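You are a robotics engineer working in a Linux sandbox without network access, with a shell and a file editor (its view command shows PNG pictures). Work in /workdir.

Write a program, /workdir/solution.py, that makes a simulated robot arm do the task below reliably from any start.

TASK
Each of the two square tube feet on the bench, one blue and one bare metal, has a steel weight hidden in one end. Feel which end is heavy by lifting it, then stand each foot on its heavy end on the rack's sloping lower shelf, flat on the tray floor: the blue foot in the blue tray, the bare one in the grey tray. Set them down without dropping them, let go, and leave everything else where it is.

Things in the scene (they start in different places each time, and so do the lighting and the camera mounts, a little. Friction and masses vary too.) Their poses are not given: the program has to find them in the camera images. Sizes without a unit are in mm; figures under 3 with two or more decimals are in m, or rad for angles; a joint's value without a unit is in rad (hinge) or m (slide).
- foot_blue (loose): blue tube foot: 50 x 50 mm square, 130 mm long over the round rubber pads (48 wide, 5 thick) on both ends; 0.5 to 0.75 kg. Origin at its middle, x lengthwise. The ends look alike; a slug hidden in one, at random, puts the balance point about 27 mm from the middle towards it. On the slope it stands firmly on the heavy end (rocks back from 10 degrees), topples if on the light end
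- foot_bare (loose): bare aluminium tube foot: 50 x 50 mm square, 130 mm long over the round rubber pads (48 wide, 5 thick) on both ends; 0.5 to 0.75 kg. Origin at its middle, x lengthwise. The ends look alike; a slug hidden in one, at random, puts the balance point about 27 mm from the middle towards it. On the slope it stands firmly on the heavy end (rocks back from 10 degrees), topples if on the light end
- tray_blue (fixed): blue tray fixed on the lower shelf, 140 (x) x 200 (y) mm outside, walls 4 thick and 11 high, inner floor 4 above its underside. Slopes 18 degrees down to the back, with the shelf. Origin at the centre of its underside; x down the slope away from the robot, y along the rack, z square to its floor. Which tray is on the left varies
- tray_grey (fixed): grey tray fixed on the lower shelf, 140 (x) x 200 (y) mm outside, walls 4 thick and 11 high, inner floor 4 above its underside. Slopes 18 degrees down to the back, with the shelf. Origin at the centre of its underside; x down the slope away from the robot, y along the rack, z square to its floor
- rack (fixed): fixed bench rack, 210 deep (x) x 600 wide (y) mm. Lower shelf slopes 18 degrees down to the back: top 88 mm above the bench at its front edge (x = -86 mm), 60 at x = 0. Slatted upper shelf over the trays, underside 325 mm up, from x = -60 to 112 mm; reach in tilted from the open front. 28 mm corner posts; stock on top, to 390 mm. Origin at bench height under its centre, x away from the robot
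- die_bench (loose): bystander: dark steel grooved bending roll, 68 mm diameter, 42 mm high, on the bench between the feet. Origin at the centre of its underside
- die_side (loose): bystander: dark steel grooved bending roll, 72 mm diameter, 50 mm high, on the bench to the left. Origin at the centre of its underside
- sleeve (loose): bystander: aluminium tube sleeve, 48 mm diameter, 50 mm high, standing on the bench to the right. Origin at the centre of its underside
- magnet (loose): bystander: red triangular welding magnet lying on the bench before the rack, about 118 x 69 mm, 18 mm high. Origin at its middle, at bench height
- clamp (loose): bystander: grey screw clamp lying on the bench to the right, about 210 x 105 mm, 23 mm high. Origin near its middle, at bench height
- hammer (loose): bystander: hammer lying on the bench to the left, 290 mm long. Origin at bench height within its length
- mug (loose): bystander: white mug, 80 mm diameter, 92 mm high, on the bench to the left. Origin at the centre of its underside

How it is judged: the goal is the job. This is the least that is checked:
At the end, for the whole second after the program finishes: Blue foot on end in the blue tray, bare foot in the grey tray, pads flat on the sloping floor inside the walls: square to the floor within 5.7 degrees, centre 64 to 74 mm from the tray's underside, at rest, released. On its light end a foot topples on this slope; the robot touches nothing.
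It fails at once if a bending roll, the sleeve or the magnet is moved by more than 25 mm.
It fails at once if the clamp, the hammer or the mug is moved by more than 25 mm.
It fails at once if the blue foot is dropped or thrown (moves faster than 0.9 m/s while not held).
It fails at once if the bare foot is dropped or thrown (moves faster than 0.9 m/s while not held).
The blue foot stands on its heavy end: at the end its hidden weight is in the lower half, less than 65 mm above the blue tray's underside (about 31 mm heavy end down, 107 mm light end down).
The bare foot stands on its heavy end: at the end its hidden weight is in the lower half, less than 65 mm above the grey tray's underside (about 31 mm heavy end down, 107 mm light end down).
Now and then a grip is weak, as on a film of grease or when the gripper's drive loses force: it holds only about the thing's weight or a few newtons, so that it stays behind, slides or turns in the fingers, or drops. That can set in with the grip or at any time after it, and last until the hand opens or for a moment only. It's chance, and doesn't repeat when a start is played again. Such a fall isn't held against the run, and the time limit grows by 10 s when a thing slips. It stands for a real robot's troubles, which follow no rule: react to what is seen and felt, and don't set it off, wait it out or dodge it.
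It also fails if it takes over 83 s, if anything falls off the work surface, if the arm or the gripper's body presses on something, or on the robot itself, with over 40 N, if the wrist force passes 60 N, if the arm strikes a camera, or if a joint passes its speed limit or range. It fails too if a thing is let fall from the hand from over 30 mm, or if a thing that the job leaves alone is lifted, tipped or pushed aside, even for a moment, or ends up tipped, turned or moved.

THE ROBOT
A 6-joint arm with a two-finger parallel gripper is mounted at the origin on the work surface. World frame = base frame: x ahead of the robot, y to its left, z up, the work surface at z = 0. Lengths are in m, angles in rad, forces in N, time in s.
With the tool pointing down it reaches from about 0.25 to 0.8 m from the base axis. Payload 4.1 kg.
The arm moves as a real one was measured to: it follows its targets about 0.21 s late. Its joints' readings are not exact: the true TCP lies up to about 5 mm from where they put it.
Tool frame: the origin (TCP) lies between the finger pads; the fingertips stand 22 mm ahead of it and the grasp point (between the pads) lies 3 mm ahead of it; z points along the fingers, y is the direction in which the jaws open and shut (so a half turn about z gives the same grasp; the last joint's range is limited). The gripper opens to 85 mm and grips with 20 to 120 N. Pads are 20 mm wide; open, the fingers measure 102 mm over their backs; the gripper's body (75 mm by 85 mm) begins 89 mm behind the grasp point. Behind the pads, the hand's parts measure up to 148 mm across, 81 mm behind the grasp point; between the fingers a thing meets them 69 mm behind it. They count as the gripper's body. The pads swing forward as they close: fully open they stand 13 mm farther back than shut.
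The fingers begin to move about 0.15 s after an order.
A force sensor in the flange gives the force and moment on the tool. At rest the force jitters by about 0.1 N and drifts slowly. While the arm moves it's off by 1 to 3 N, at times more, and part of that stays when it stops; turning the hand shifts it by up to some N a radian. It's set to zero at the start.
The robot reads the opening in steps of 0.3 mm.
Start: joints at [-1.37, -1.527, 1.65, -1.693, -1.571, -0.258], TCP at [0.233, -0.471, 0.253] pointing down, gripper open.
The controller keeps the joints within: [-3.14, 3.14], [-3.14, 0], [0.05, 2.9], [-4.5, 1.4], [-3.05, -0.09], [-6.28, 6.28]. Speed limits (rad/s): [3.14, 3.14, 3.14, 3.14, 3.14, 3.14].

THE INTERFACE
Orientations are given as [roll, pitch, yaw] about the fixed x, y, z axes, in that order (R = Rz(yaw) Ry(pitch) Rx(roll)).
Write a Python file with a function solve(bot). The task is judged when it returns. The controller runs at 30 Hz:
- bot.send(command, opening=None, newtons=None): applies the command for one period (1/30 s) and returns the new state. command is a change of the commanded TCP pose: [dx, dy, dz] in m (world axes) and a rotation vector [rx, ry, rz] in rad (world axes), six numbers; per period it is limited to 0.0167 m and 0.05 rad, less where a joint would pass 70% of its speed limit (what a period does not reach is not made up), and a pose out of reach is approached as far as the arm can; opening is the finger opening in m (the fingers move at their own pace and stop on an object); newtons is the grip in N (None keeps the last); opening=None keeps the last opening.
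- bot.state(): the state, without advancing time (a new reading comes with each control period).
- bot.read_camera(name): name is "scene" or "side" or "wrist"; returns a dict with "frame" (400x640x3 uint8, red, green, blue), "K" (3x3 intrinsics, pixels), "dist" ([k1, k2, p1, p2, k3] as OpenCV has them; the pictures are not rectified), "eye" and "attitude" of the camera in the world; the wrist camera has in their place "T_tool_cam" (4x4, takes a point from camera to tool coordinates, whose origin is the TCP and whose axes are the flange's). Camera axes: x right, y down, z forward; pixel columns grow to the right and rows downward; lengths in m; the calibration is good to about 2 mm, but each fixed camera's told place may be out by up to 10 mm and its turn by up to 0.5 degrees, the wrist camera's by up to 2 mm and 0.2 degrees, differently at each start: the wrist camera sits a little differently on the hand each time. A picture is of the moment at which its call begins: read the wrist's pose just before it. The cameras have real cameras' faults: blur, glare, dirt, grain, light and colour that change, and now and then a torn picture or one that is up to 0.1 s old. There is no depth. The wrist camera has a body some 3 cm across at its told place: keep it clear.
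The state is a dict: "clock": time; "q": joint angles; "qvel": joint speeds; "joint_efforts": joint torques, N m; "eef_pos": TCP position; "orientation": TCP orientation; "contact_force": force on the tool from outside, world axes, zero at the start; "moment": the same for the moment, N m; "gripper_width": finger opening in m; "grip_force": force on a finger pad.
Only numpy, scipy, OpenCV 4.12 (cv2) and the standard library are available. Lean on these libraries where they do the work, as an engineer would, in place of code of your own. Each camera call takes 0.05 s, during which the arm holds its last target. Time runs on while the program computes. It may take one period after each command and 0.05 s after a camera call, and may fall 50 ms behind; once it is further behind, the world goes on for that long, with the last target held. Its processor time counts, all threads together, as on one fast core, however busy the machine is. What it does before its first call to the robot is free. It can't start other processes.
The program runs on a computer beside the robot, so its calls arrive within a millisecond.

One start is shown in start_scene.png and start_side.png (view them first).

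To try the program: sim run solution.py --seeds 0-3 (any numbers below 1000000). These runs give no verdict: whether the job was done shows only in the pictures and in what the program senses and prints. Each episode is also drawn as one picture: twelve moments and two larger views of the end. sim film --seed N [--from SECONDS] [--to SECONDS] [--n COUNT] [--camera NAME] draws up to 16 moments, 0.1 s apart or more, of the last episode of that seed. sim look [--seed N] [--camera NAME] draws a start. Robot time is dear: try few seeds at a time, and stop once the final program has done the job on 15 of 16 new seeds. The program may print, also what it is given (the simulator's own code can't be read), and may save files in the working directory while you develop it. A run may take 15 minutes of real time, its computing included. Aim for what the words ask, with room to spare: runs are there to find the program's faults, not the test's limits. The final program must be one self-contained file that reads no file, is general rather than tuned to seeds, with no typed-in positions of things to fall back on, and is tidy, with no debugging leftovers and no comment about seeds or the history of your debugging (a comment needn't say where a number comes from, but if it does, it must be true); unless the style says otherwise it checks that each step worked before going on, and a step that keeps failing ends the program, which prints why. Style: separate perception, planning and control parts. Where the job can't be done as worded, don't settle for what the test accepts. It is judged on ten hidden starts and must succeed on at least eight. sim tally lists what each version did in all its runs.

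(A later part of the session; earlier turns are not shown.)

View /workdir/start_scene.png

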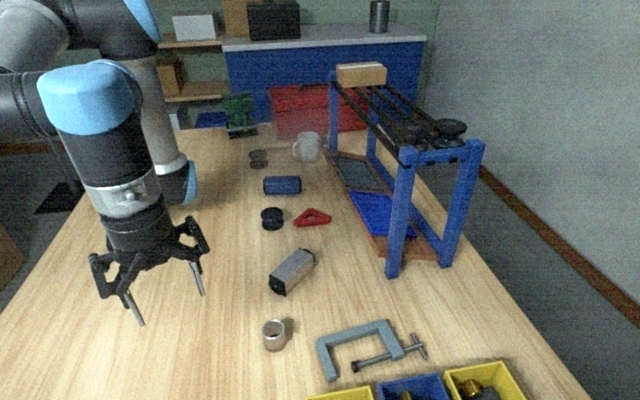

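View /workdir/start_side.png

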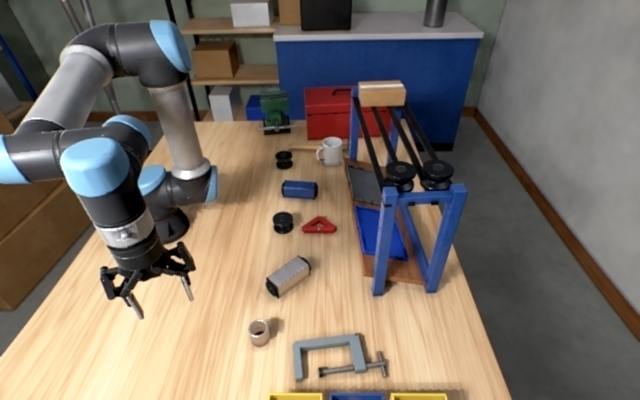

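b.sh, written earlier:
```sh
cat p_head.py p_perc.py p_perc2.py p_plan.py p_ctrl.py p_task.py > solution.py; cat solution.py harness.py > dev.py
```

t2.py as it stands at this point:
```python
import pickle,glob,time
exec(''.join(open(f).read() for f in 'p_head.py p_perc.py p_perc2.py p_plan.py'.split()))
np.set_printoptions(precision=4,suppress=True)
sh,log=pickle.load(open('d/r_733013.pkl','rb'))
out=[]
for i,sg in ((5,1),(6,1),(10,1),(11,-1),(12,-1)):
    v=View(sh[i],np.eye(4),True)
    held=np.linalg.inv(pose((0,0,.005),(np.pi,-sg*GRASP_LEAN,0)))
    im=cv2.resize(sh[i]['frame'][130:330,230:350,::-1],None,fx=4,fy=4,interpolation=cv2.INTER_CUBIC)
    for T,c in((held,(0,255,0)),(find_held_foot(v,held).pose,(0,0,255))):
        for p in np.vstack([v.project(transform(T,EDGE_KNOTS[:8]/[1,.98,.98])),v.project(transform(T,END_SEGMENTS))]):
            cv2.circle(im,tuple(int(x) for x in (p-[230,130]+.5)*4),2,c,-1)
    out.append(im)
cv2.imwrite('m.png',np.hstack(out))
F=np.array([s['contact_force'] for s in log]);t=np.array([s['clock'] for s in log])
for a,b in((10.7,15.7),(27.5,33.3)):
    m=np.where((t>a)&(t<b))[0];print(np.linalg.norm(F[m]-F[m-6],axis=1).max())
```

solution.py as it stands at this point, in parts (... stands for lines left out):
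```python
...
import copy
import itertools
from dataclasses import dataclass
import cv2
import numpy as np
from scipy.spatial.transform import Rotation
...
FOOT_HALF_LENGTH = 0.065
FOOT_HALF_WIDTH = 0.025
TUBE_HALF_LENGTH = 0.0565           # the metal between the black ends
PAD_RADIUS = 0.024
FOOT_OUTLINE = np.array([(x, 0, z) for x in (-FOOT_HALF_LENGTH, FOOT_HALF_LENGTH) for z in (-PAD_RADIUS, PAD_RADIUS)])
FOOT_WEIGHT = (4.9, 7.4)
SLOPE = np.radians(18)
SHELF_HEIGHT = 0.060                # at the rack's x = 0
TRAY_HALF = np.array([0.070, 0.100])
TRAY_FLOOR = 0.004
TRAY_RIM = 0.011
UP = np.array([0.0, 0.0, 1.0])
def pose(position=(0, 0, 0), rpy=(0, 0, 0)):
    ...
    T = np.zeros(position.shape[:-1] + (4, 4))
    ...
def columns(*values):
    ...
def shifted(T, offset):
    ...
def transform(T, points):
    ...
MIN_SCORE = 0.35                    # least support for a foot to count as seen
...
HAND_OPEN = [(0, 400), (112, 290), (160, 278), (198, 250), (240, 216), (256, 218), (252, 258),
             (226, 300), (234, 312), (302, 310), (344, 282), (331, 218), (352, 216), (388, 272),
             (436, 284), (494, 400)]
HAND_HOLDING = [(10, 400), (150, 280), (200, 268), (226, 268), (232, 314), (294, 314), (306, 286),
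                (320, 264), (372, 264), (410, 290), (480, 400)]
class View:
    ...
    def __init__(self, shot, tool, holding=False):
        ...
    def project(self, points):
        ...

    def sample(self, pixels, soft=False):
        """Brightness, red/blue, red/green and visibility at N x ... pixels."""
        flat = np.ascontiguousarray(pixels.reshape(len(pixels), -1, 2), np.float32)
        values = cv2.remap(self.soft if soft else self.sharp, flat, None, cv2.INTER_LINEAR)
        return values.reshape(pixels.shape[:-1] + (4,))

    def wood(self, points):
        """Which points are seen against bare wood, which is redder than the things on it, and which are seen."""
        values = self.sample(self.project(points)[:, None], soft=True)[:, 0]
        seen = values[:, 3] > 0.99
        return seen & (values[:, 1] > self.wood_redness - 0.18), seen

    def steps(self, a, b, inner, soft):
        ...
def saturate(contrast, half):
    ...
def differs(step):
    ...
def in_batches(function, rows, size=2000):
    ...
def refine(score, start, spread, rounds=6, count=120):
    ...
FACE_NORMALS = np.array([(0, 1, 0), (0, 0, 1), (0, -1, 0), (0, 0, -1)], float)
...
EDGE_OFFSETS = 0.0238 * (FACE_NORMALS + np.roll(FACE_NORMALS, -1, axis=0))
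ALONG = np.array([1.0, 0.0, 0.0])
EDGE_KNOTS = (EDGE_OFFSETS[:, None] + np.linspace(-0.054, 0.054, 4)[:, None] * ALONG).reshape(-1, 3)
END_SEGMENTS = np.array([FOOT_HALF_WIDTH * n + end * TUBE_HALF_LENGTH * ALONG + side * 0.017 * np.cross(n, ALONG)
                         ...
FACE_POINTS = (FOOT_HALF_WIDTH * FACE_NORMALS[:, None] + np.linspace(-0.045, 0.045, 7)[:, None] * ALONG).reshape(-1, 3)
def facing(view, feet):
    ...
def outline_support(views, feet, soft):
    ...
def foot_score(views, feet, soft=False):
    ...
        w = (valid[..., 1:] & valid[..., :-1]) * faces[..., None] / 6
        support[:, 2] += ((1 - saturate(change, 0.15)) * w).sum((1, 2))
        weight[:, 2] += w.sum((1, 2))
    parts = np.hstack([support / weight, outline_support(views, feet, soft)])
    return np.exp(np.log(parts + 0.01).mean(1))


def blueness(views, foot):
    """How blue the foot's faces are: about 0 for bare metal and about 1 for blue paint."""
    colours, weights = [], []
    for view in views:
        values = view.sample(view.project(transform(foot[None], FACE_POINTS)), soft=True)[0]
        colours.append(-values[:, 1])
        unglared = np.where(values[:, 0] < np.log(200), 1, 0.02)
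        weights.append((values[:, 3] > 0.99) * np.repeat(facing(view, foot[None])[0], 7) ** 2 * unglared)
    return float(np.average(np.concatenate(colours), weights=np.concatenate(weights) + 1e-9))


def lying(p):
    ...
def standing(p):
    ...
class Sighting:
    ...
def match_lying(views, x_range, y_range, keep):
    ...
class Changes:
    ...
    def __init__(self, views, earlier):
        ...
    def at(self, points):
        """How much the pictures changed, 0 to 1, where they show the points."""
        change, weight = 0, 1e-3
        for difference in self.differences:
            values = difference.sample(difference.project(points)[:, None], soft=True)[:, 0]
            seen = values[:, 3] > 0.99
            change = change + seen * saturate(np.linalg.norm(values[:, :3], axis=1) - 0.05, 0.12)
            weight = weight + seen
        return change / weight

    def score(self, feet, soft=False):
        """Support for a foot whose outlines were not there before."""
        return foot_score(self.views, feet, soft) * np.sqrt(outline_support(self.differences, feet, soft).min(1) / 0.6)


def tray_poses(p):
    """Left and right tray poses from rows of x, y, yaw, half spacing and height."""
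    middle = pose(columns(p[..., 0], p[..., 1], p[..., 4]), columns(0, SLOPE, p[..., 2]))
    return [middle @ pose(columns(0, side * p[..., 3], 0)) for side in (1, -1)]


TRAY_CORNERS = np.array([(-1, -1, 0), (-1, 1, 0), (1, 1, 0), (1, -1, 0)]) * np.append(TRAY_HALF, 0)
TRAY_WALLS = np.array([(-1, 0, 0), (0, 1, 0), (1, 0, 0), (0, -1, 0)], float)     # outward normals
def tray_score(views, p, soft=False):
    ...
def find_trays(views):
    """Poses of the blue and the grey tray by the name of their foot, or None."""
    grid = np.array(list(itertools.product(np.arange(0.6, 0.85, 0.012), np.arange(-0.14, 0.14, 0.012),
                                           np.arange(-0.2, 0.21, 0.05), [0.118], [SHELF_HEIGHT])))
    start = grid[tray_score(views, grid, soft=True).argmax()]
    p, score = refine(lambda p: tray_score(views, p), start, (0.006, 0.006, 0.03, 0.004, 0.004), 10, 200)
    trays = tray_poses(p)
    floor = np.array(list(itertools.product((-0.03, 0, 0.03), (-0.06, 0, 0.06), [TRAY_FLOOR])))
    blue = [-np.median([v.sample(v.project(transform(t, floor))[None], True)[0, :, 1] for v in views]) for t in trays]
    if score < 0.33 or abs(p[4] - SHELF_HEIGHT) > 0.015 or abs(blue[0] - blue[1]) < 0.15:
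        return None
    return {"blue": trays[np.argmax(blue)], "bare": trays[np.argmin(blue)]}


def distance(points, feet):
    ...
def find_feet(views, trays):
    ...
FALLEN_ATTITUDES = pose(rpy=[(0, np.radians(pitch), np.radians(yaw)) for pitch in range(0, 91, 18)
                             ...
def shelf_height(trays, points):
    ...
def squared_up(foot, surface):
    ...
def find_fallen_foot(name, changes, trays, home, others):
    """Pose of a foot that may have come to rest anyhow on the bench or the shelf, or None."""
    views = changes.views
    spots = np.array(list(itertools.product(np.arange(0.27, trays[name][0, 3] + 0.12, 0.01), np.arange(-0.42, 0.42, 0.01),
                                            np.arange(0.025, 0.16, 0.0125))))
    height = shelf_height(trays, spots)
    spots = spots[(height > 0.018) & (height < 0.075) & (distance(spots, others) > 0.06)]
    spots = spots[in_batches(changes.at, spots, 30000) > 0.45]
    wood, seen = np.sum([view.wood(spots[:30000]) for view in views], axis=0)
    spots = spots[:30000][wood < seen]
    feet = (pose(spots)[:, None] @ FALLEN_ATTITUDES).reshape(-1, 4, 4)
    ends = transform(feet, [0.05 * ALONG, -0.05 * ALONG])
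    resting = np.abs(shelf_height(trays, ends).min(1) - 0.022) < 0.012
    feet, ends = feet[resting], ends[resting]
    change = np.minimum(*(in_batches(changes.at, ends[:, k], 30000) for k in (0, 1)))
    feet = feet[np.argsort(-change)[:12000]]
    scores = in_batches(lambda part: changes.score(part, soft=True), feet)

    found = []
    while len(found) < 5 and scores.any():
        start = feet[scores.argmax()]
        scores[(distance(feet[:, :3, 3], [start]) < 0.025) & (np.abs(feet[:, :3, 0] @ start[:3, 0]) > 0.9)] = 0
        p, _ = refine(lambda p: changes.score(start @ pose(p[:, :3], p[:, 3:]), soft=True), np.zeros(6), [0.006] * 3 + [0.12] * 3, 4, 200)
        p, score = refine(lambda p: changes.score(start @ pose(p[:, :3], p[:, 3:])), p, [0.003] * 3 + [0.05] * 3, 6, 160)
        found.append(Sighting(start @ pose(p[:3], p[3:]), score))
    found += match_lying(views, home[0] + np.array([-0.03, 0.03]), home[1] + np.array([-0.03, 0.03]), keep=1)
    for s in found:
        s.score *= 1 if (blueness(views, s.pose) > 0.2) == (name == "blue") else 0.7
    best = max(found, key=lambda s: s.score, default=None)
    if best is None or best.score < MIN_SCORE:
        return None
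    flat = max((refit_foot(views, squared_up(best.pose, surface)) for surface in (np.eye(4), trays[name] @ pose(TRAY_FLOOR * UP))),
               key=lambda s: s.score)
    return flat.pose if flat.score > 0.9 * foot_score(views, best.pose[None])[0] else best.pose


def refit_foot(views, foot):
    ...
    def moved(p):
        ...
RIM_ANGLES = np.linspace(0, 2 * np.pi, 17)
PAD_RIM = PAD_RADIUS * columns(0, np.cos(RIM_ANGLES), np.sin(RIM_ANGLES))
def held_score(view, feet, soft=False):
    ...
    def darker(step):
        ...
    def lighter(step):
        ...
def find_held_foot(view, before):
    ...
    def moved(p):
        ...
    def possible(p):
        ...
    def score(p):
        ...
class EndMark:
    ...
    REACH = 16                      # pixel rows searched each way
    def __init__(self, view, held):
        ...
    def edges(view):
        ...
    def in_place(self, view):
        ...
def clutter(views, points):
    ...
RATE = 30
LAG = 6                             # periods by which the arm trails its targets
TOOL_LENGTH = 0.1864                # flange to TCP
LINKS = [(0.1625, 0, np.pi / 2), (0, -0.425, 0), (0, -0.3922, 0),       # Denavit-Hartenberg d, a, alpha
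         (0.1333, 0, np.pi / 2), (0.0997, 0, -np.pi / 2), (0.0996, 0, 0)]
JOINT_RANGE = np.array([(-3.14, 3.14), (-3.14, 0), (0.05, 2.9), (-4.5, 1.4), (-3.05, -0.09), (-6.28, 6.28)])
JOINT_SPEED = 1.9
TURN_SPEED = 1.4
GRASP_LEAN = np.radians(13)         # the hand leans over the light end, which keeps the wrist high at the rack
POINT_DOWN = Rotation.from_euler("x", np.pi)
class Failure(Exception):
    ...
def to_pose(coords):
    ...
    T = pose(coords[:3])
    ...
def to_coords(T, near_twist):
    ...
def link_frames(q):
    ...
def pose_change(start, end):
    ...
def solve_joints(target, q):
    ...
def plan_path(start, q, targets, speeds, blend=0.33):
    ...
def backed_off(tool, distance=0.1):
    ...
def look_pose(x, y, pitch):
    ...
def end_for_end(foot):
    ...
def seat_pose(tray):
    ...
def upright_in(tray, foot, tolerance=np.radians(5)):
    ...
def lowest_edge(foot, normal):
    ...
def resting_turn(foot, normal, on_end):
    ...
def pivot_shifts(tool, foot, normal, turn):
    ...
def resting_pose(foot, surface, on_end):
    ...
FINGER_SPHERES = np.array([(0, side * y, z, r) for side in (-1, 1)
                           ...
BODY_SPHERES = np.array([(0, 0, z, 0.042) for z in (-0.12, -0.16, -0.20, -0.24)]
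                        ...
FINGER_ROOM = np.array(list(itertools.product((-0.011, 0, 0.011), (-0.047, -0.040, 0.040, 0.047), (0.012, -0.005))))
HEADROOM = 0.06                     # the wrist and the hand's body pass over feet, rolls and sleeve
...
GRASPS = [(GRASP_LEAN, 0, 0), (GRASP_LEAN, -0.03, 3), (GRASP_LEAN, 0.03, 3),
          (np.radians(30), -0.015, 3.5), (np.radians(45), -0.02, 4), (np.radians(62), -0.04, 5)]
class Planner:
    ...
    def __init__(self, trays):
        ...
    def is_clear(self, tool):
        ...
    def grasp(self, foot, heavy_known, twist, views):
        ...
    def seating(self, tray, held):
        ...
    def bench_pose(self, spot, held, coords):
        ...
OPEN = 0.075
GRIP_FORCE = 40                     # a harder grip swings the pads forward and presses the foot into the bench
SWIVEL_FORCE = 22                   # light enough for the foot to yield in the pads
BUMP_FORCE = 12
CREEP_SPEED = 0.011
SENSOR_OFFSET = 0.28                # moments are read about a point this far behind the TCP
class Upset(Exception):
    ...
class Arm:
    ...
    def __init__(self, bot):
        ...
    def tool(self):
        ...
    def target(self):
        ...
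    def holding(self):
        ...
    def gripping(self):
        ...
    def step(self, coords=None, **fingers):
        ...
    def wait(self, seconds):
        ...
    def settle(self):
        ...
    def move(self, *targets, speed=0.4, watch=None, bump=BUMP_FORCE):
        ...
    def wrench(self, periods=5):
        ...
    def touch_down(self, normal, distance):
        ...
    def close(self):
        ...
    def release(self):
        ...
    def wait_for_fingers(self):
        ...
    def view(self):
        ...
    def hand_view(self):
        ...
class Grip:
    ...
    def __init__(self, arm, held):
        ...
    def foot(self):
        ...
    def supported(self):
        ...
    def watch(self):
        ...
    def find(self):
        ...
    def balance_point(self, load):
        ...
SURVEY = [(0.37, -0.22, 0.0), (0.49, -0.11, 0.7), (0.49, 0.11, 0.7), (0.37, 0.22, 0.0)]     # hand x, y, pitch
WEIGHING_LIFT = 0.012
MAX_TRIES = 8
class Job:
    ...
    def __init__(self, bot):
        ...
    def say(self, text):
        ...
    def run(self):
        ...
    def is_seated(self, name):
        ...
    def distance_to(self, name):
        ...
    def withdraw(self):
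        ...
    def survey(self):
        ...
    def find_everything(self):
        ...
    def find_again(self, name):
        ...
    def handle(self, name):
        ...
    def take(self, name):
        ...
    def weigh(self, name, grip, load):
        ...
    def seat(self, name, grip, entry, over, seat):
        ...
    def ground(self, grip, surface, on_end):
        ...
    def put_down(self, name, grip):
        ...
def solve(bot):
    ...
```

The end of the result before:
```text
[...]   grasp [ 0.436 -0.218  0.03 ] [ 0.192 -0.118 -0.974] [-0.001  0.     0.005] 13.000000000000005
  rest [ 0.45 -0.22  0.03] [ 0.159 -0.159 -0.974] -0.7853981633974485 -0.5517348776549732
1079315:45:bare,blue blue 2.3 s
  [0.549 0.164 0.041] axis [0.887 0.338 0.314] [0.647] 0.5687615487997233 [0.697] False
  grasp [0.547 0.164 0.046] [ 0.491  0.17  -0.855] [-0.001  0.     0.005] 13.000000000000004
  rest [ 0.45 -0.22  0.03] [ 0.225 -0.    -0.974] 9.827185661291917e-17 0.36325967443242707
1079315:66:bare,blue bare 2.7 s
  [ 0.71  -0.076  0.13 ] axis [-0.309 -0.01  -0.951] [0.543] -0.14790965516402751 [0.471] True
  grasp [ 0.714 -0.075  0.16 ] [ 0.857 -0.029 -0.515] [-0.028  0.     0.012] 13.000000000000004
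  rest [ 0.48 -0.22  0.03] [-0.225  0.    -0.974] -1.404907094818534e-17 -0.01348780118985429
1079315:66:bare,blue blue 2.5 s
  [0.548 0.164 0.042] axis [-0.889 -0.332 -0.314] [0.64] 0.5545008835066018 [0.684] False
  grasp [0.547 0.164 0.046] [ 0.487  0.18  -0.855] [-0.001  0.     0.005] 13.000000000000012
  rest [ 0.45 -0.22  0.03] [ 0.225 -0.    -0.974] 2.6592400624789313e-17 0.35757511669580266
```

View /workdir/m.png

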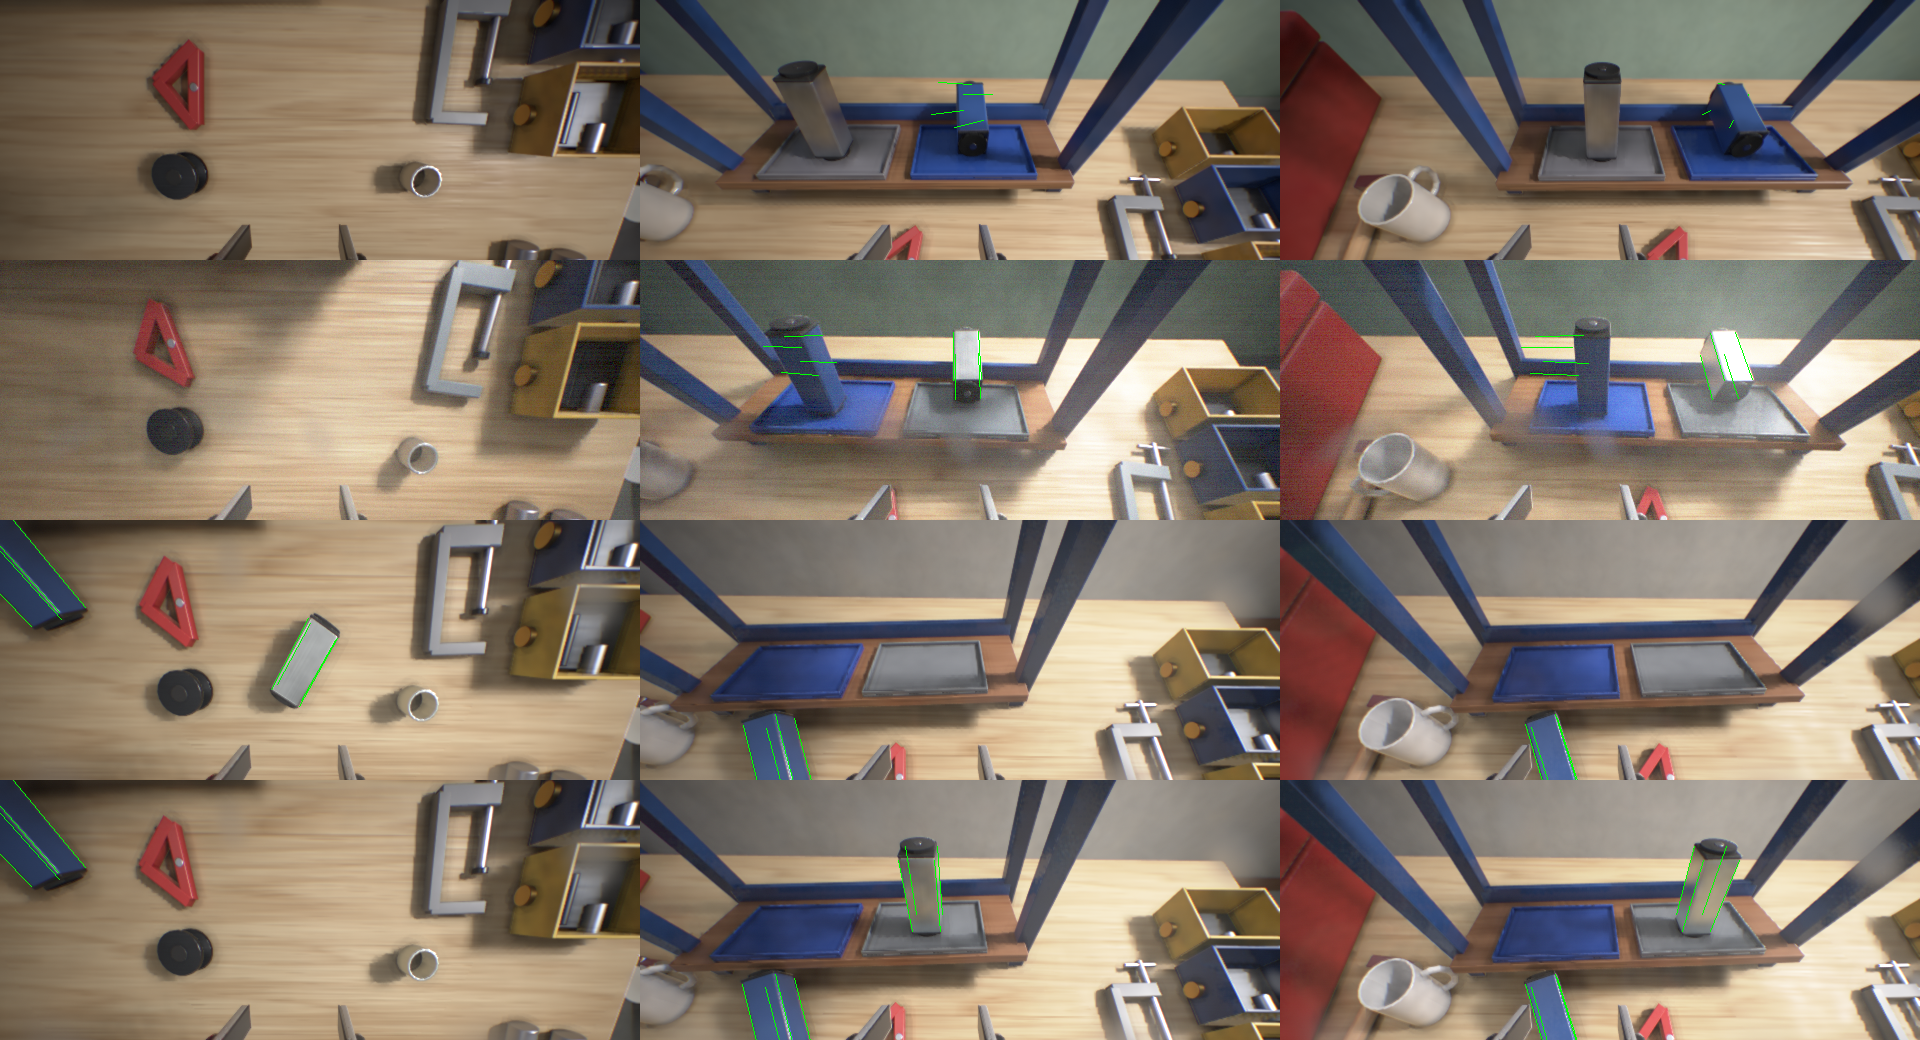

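```bash
cd /workdir; cat > t6.py <<'E'
import pickle,sys,time
from solution import *
np.set_printoptions(precision=3,suppress=True)
def V(s): return View(s,pose(s['state']['eef_pos'],s['state']['orientation']))
rows=[]
for k in ('874368','1146909'):
    sh,_=pickle.load(open(f'd/r_{k}.pkl','rb'));first=[V(s) for s in sh[:4]];tr=find_trays(first[1:3])
    i=[k for k,s in enumerate(sh) if s['state']['clock']>42][0];S=sorted(sh[i:i+4],key=lambda s:s['state']['eef_pos'][1]);w=[V(s) for s in S];C=Changes(w,first)
    rows.append(np.hstack([saturate(np.linalg.norm(d.soft[:260,:,:3],axis=2)-.05,.12)*255 for d in C.differences[:3]]))
    for n in tr:
      for st in (seat_pose(tr[n]),pose(tr[n][:3,3]+(.075,-.02,.022),(0,0,0))):
        p,s=refine(lambda p:C.score(st@pose(p[:,:3],p[:,3:]),True),np.zeros(6),[.008]*3+[.05]*3,5,400)
        p,s=refine(lambda p:C.score(st@pose(p[:,:3],p[:,3:])),p,[.003]*3+[.03]*3,7,200);f=st@pose(p[:3],p[3:])
        print(k,n,f[:3,3],f[:3,0],round(s,2),foot_score(w,f[None]),outline_support(w,f[None],False),outline_support(C.differences,f[None],False),C.at(transform(f,np.linspace(-.05,.05,5)[:,None]*ALONG)),shelf_height(tr,transform(f,[.05*ALONG,-.05*ALONG])))
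cv2.imwrite('m.png',np.vstack(rows))
E
python3 t6.py
```

View /workdir/m.png

```text
874368 blue [ 0.726 -0.156  0.117] [-0.297 -0.025 -0.954] 0.27 [0.35] [[0.455 0.391]] [[0.483 0.361]] [0.    0.46  0.646 0.858 0.9  ] [0.01 0.11]
874368 blue [ 0.749 -0.153  0.084] [ 0.998 -0.031  0.05 ] 0.41 [0.428] [[0.538 0.517]] [[0.548 0.538]] [0.917 0.529 0.629 0.872 0.921] [0.053 0.018]
874368 bare [0.697 0.083 0.136] [-0.266 -0.007 -0.964] 0.53 [0.563] [[0.567 0.533]] [[0.537 0.541]] [0.89  0.731 0.901 0.79  0.515] [0.019 0.119]
874368 bare [0.708 0.085 0.1  ] [0.96  0.004 0.281] 0.28 [0.382] [[0.319 0.313]] [[0.326 0.329]] [0.806 0.621 0.777 0.887 0.664] [0.067 0.01 ]
1146909 blue [0.713 0.101 0.13 ] [-0.256  0.034 -0.966] 0.4 [0.405] [[0.582 0.61 ]] [[0.596 0.6  ]] [0.827 0.909 0.548 0.81  0.843] [0.015 0.115]
1146909 blue [0.761 0.099 0.086] [ 0.994  0.06  -0.095] 0.31 [0.357] [[0.466 0.453]] [[0.451 0.45 ]] [0.76  0.863 0.644 0.551 0.46 ] [0.048 0.027]
1146909 bare [ 0.748 -0.144  0.118] [-0.163 -0.068 -0.984] 0.25 [0.338] [[0.314 0.334]] [[0.317 0.32 ]] [0.477 0.38  0.478 0.893 0.623] [0.017 0.116]
1146909 bare [ 0.767 -0.145  0.086] [ 1.     0.018 -0.015] 0.48 [0.538] [[0.472 0.458]] [[0.48  0.478]] [0.573 0.885 0.856 0.562 0.587] [0.056 0.027]
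[ WARN:0@5.511] global loadsave.cpp:1063 imwrite_ Unsupported depth image for selected encoder is fallbacked to CV_8U.
```

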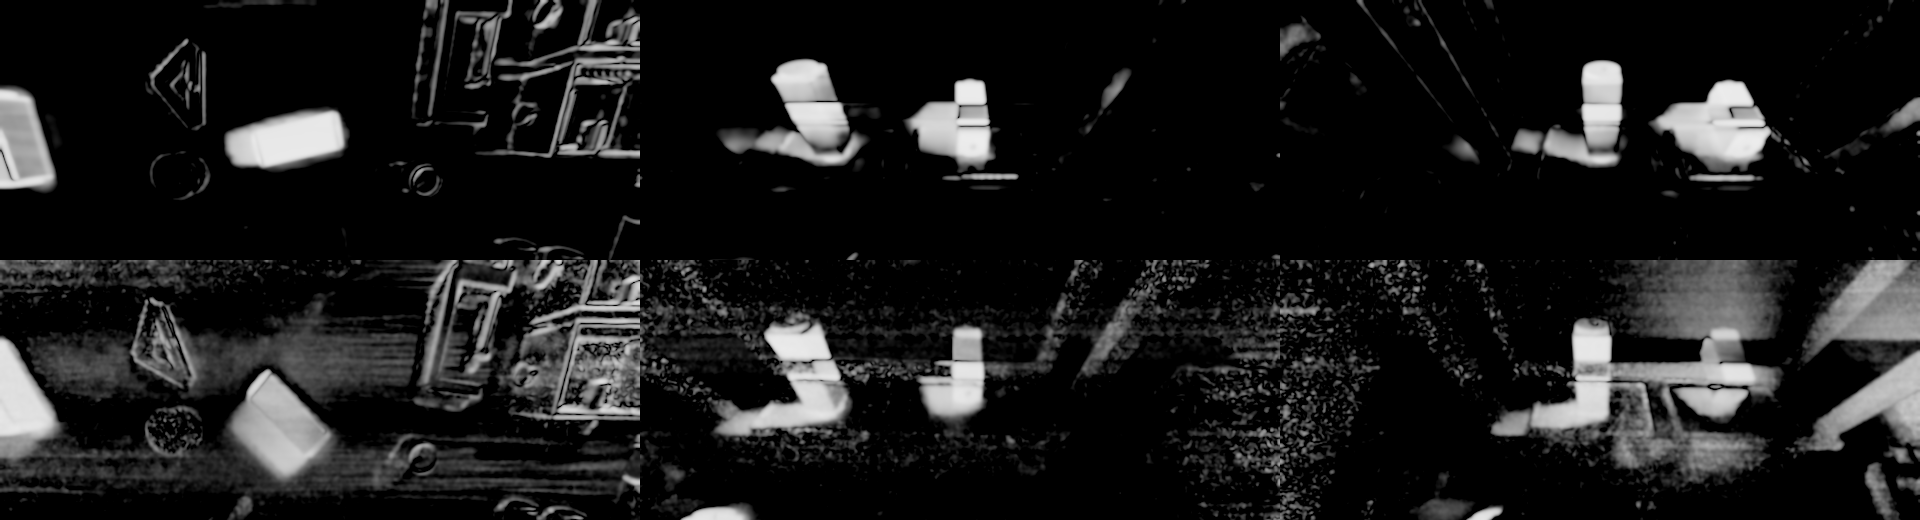

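```bash
cd /workdir; python3 - <<'E'
s=open('p_perc.py').read()
a=s.index("    def score(self, feet");b=s.index("def tray_poses")
s=s[:a]+'''    def score(self, feet, soft=False):
        """Support for a foot whose body and outlines were not there before."""
        body = self.at(transform(feet, EDGE_KNOTS * (1, 0.7, 0.7)).reshape(-1, 3)).reshape(len(feet), -1).mean(1)
        outlines = outline_support(self.differences, feet, soft).min(1)
        return foot_score(self.views, feet, soft) * np.sqrt(outlines * black_ends(self.views, feet)) * body / 0.4


'''+s[b:]
s=s.replace('''def blueness(''','''def black_ends(views, feet):
    """How dark and colourless, 0 to 1, the end faces look where the views show them."""
    support, weight = 0.06, 0.1
    for view, end in itertools.product(views, (-1, 1)):
        ray = view.eye - feet[:, :3, 3] - end * FOOT_HALF_LENGTH * feet[:, :3, 0]
        shown = np.maximum(end * (ray * feet[:, :3, 0]).sum(1) / np.linalg.norm(ray, axis=1), 0)
        values = view.sample(view.project(transform(feet, 0.016 * FACE_NORMALS + end * FOOT_HALF_LENGTH * ALONG)))
        black = saturate(np.log(180) - values[..., 0], 0.4) * (1 - saturate(np.abs(values[..., 1]) - 0.15, 0.3))
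        w = (values[..., 3] > 0.99) * np.square(shown)[:, None] / 4
        support, weight = support + (black * w).sum(1), weight + w.sum(1)
    return support / weight


def blueness(''')
s=s.replace('''        change, weight = 0, 1e-3
        for difference in self.differences:
            values = difference.sample(difference.project(points)[:, None], soft=True)[:, 0]
''','''        change, weight = 0, 1e-3
        for difference in self.differences:
            values = difference.look_at(points)
''').replace("values = self.sample(self.project(points)[:, None], soft=True)[:, 0]","values = self.look_at(points)")
s=s.replace('''    def wood(self''','''    def look_at(self, points):
        """Smoothed samples of the picture where it shows a list of points."""
        pixels = np.resize(self.project(points), (len(points) // 256 + 1, 256, 2))      # cv2.remap limits the rows
        return self.sample(pixels, soft=True).reshape(-1, 4)[:len(points)]

    def wood(self''')
s=s.replace("values = view.sample(view.project(transform(foot[None], FACE_POINTS)), soft=True)[0]","values = view.look_at(transform(foot, FACE_POINTS))")
open('p_perc.py','w').write(s)
s=open('p_perc2.py').read()
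a=s.index("    spots = spots[in_batches(changes.at");b=s.index("    scores = in_batches(lambda part")
s=s[:a]+'''    spots = spots[changes.at(spots) > 0.45]
    wood, seen = np.sum([view.wood(spots) for view in views], axis=0)
    spots = spots[wood < seen]
    axes = FALLEN_ATTITUDES[:, :3, 0]
    ends = spots[:, None, None] + np.array([[-0.05], [0.05]]) * axes[:, None]
    resting = np.abs(shelf_height(trays, ends).min(2) - 0.022) < 0.012
    crosswise = (spots[:, :1] > trays[name][0, 3] - 0.03) & (np.abs(axes @ trays[name][:3, 1]) > 0.6)    # out of reach
    spot, attitude = np.nonzero(resting & ~crosswise)
    change = changes.at(ends[spot, attitude].reshape(-1, 3)).reshape(-1, 2).min(1)
    likely = np.argsort(-change)[:8000]
    feet = pose(spots[spot[likely]]) @ FALLEN_ATTITUDES[attitude[likely]]
'''+s[b:]
s=s.replace("blue = [-np.median([v.sample(v.project(transform(t, floor))[None], True)[0, :, 1] for v in views]) for t in trays]","blue = [-np.median([view.look_at(transform(tray, floor))[:, 1] for view in views]) for tray in trays]")
open('p_perc2.py','w').write(s)
E
sh b.sh;export OPENBLAS_NUM_THREADS=1; sed -i 's/^    best = max(found, key=lambda s: s.score, default=None)/    print([(s.pose[:3,3].round(2).tolist(),round(s.score,2)) for s in found])\n&/' solution.py; python3 t5.py 874368:42:blue,bare 874368:42:bare,blue 1146909:42:blue,bare 1146909:42:bare,blue 1079315:45:bare,blue 1079315:66:bare,blue | grep -v -e grasp -e rest; sh b.sh
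```

```text
[([0.73, -0.15, 0.09], 0.63), ([0.75, -0.14, 0.1], 0.39), ([0.73, -0.15, 0.08], 0.45), ([0.75, -0.14, 0.1], 0.39), ([0.7, 0.08, 0.14], 0.43), ([0.47, -0.24, 0.02], 0.07)]
874368:42:blue,bare blue 4.1 s
  [ 0.734 -0.154  0.088] axis [ 0.989 -0.022 -0.147] [0.445] 0.7957368298534783 [0.625] False
[([0.7, 0.08, 0.14], 0.62), ([0.7, 0.09, 0.13], 0.54), ([0.68, -0.12, 0.12], 0.35), ([0.77, -0.14, 0.09], 0.26), ([0.7, 0.09, 0.12], 0.31)]
874368:42:blue,bare bare 3.9 s
  [0.702 0.087 0.13 ] axis [-0.309 -0.001 -0.951] [0.53] -0.1721776092290751 [0.508] True
[([0.73, -0.15, 0.09], 0.44), ([0.75, -0.14, 0.1], 0.27), ([0.73, -0.15, 0.08], 0.32), ([0.75, -0.14, 0.1], 0.27), ([0.7, 0.08, 0.14], 0.62)]
874368:42:bare,blue bare 3.9 s
  [0.702 0.087 0.13 ] axis [-0.309 -0.001 -0.951] [0.53] -0.1721776092290751 [0.508] True
[([0.73, -0.15, 0.09], 0.63), ([0.75, -0.14, 0.1], 0.39), ([0.73, -0.15, 0.08], 0.45), ([0.75, -0.14, 0.1], 0.39), ([0.71, -0.13, 0.1], 0.27), ([0.47, -0.24, 0.02], 0.07)]
874368:42:bare,blue blue 2.4 s
  [ 0.734 -0.154  0.088] axis [ 0.989 -0.022 -0.147] [0.445] 0.7957368298534783 [0.625] False
[([0.77, -0.14, 0.09], 0.39), ([0.71, 0.1, 0.13], 0.46), ([0.78, -0.15, 0.08], 0.36), ([0.7, 0.1, 0.14], 0.32), ([0.75, -0.15, 0.07], 0.21)]
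1146909:42:blue,bare blue 2.4 s
  [0.711 0.099 0.131] axis [-0.309  0.009 -0.951] [0.356] 0.4391025454616664 [0.401] True
[([0.77, -0.15, 0.09], 0.56), ([0.77, -0.15, 0.09], 0.56), ([0.75, -0.15, 0.07], 0.29), ([0.7, -0.14, 0.11], 0.27), ([0.79, -0.15, 0.07], 0.42)]
1146909:42:blue,bare bare 2.2 s
  [ 0.766 -0.145  0.086] axis [ 1.     0.014 -0.015] [0.539] -0.08868932409150575 [0.56] False
[([0.77, -0.14, 0.09], 0.56), ([0.77, -0.15, 0.08], 0.53), ([0.71, 0.1, 0.13], 0.32), ([0.7, 0.1, 0.14], 0.22), ([0.75, -0.15, 0.07], 0.29)]
1146909:42:bare,blue bare 3.2 s
  [ 0.766 -0.145  0.086] axis [ 1.     0.013 -0.012] [0.538] -0.0889833615320618 [0.561] False
[([0.71, 0.1, 0.13], 0.46), ([0.7, 0.1, 0.14], 0.32), ([0.71, 0.1, 0.12], 0.28), ([0.72, 0.1, 0.12], 0.31), ([0.68, 0.1, 0.13], 0.29)]
1146909:42:bare,blue blue 2.5 s
  [0.711 0.099 0.131] axis [-0.309  0.009 -0.951] [0.356] 0.4391025454616664 [0.401] True
[([0.55, 0.16, 0.04], 0.64), ([0.55, 0.16, 0.04], 0.64), ([0.55, 0.16, 0.05], 0.4), ([0.55, 0.16, 0.04], 0.63), ([0.54, 0.16, 0.06], 0.27), ([0.44, -0.22, 0.02], 0.56)]
1079315:45:bare,blue bare 2.2 s
  [0.549 0.165 0.042] axis [0.888 0.33  0.32 ] [0.646] 0.5684754337381192 [0.917] False
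[([0.51, 0.12, 0.06], 0.16), ([0.42, 0.28, 0.06], 0.12), ([0.5, 0.15, 0.03], 0.19), ([0.48, 0.2, 0.0], 0.07), ([0.41, 0.32, 0.06], 0.1)]
1079315:45:bare,blue blue 1.5 s
 none
[([0.55, 0.16, 0.04], 0.63), ([0.55, 0.16, 0.04], 0.63), ([0.55, 0.16, 0.05], 0.4), ([0.71, -0.08, 0.13], 0.54), ([0.55, 0.17, 0.04], 0.56)]
1079315:66:bare,blue bare 2.2 s
  [0.549 0.164 0.042] axis [0.887 0.334 0.319] [0.638] 0.5543884451449549 [0.895] False
[([0.71, -0.08, 0.13], 0.38), ([0.71, -0.07, 0.12], 0.2), ([0.7, -0.07, 0.12], 0.16), ([0.72, -0.07, 0.13], 0.18), ([0.72, -0.09, 0.1], 0.14)]
1079315:66:bare,blue blue 2.3 s
  [ 0.71  -0.076  0.13 ] axis [-0.309 -0.01  -0.951] [0.543] -0.14688250945040446 [0.531] False
```

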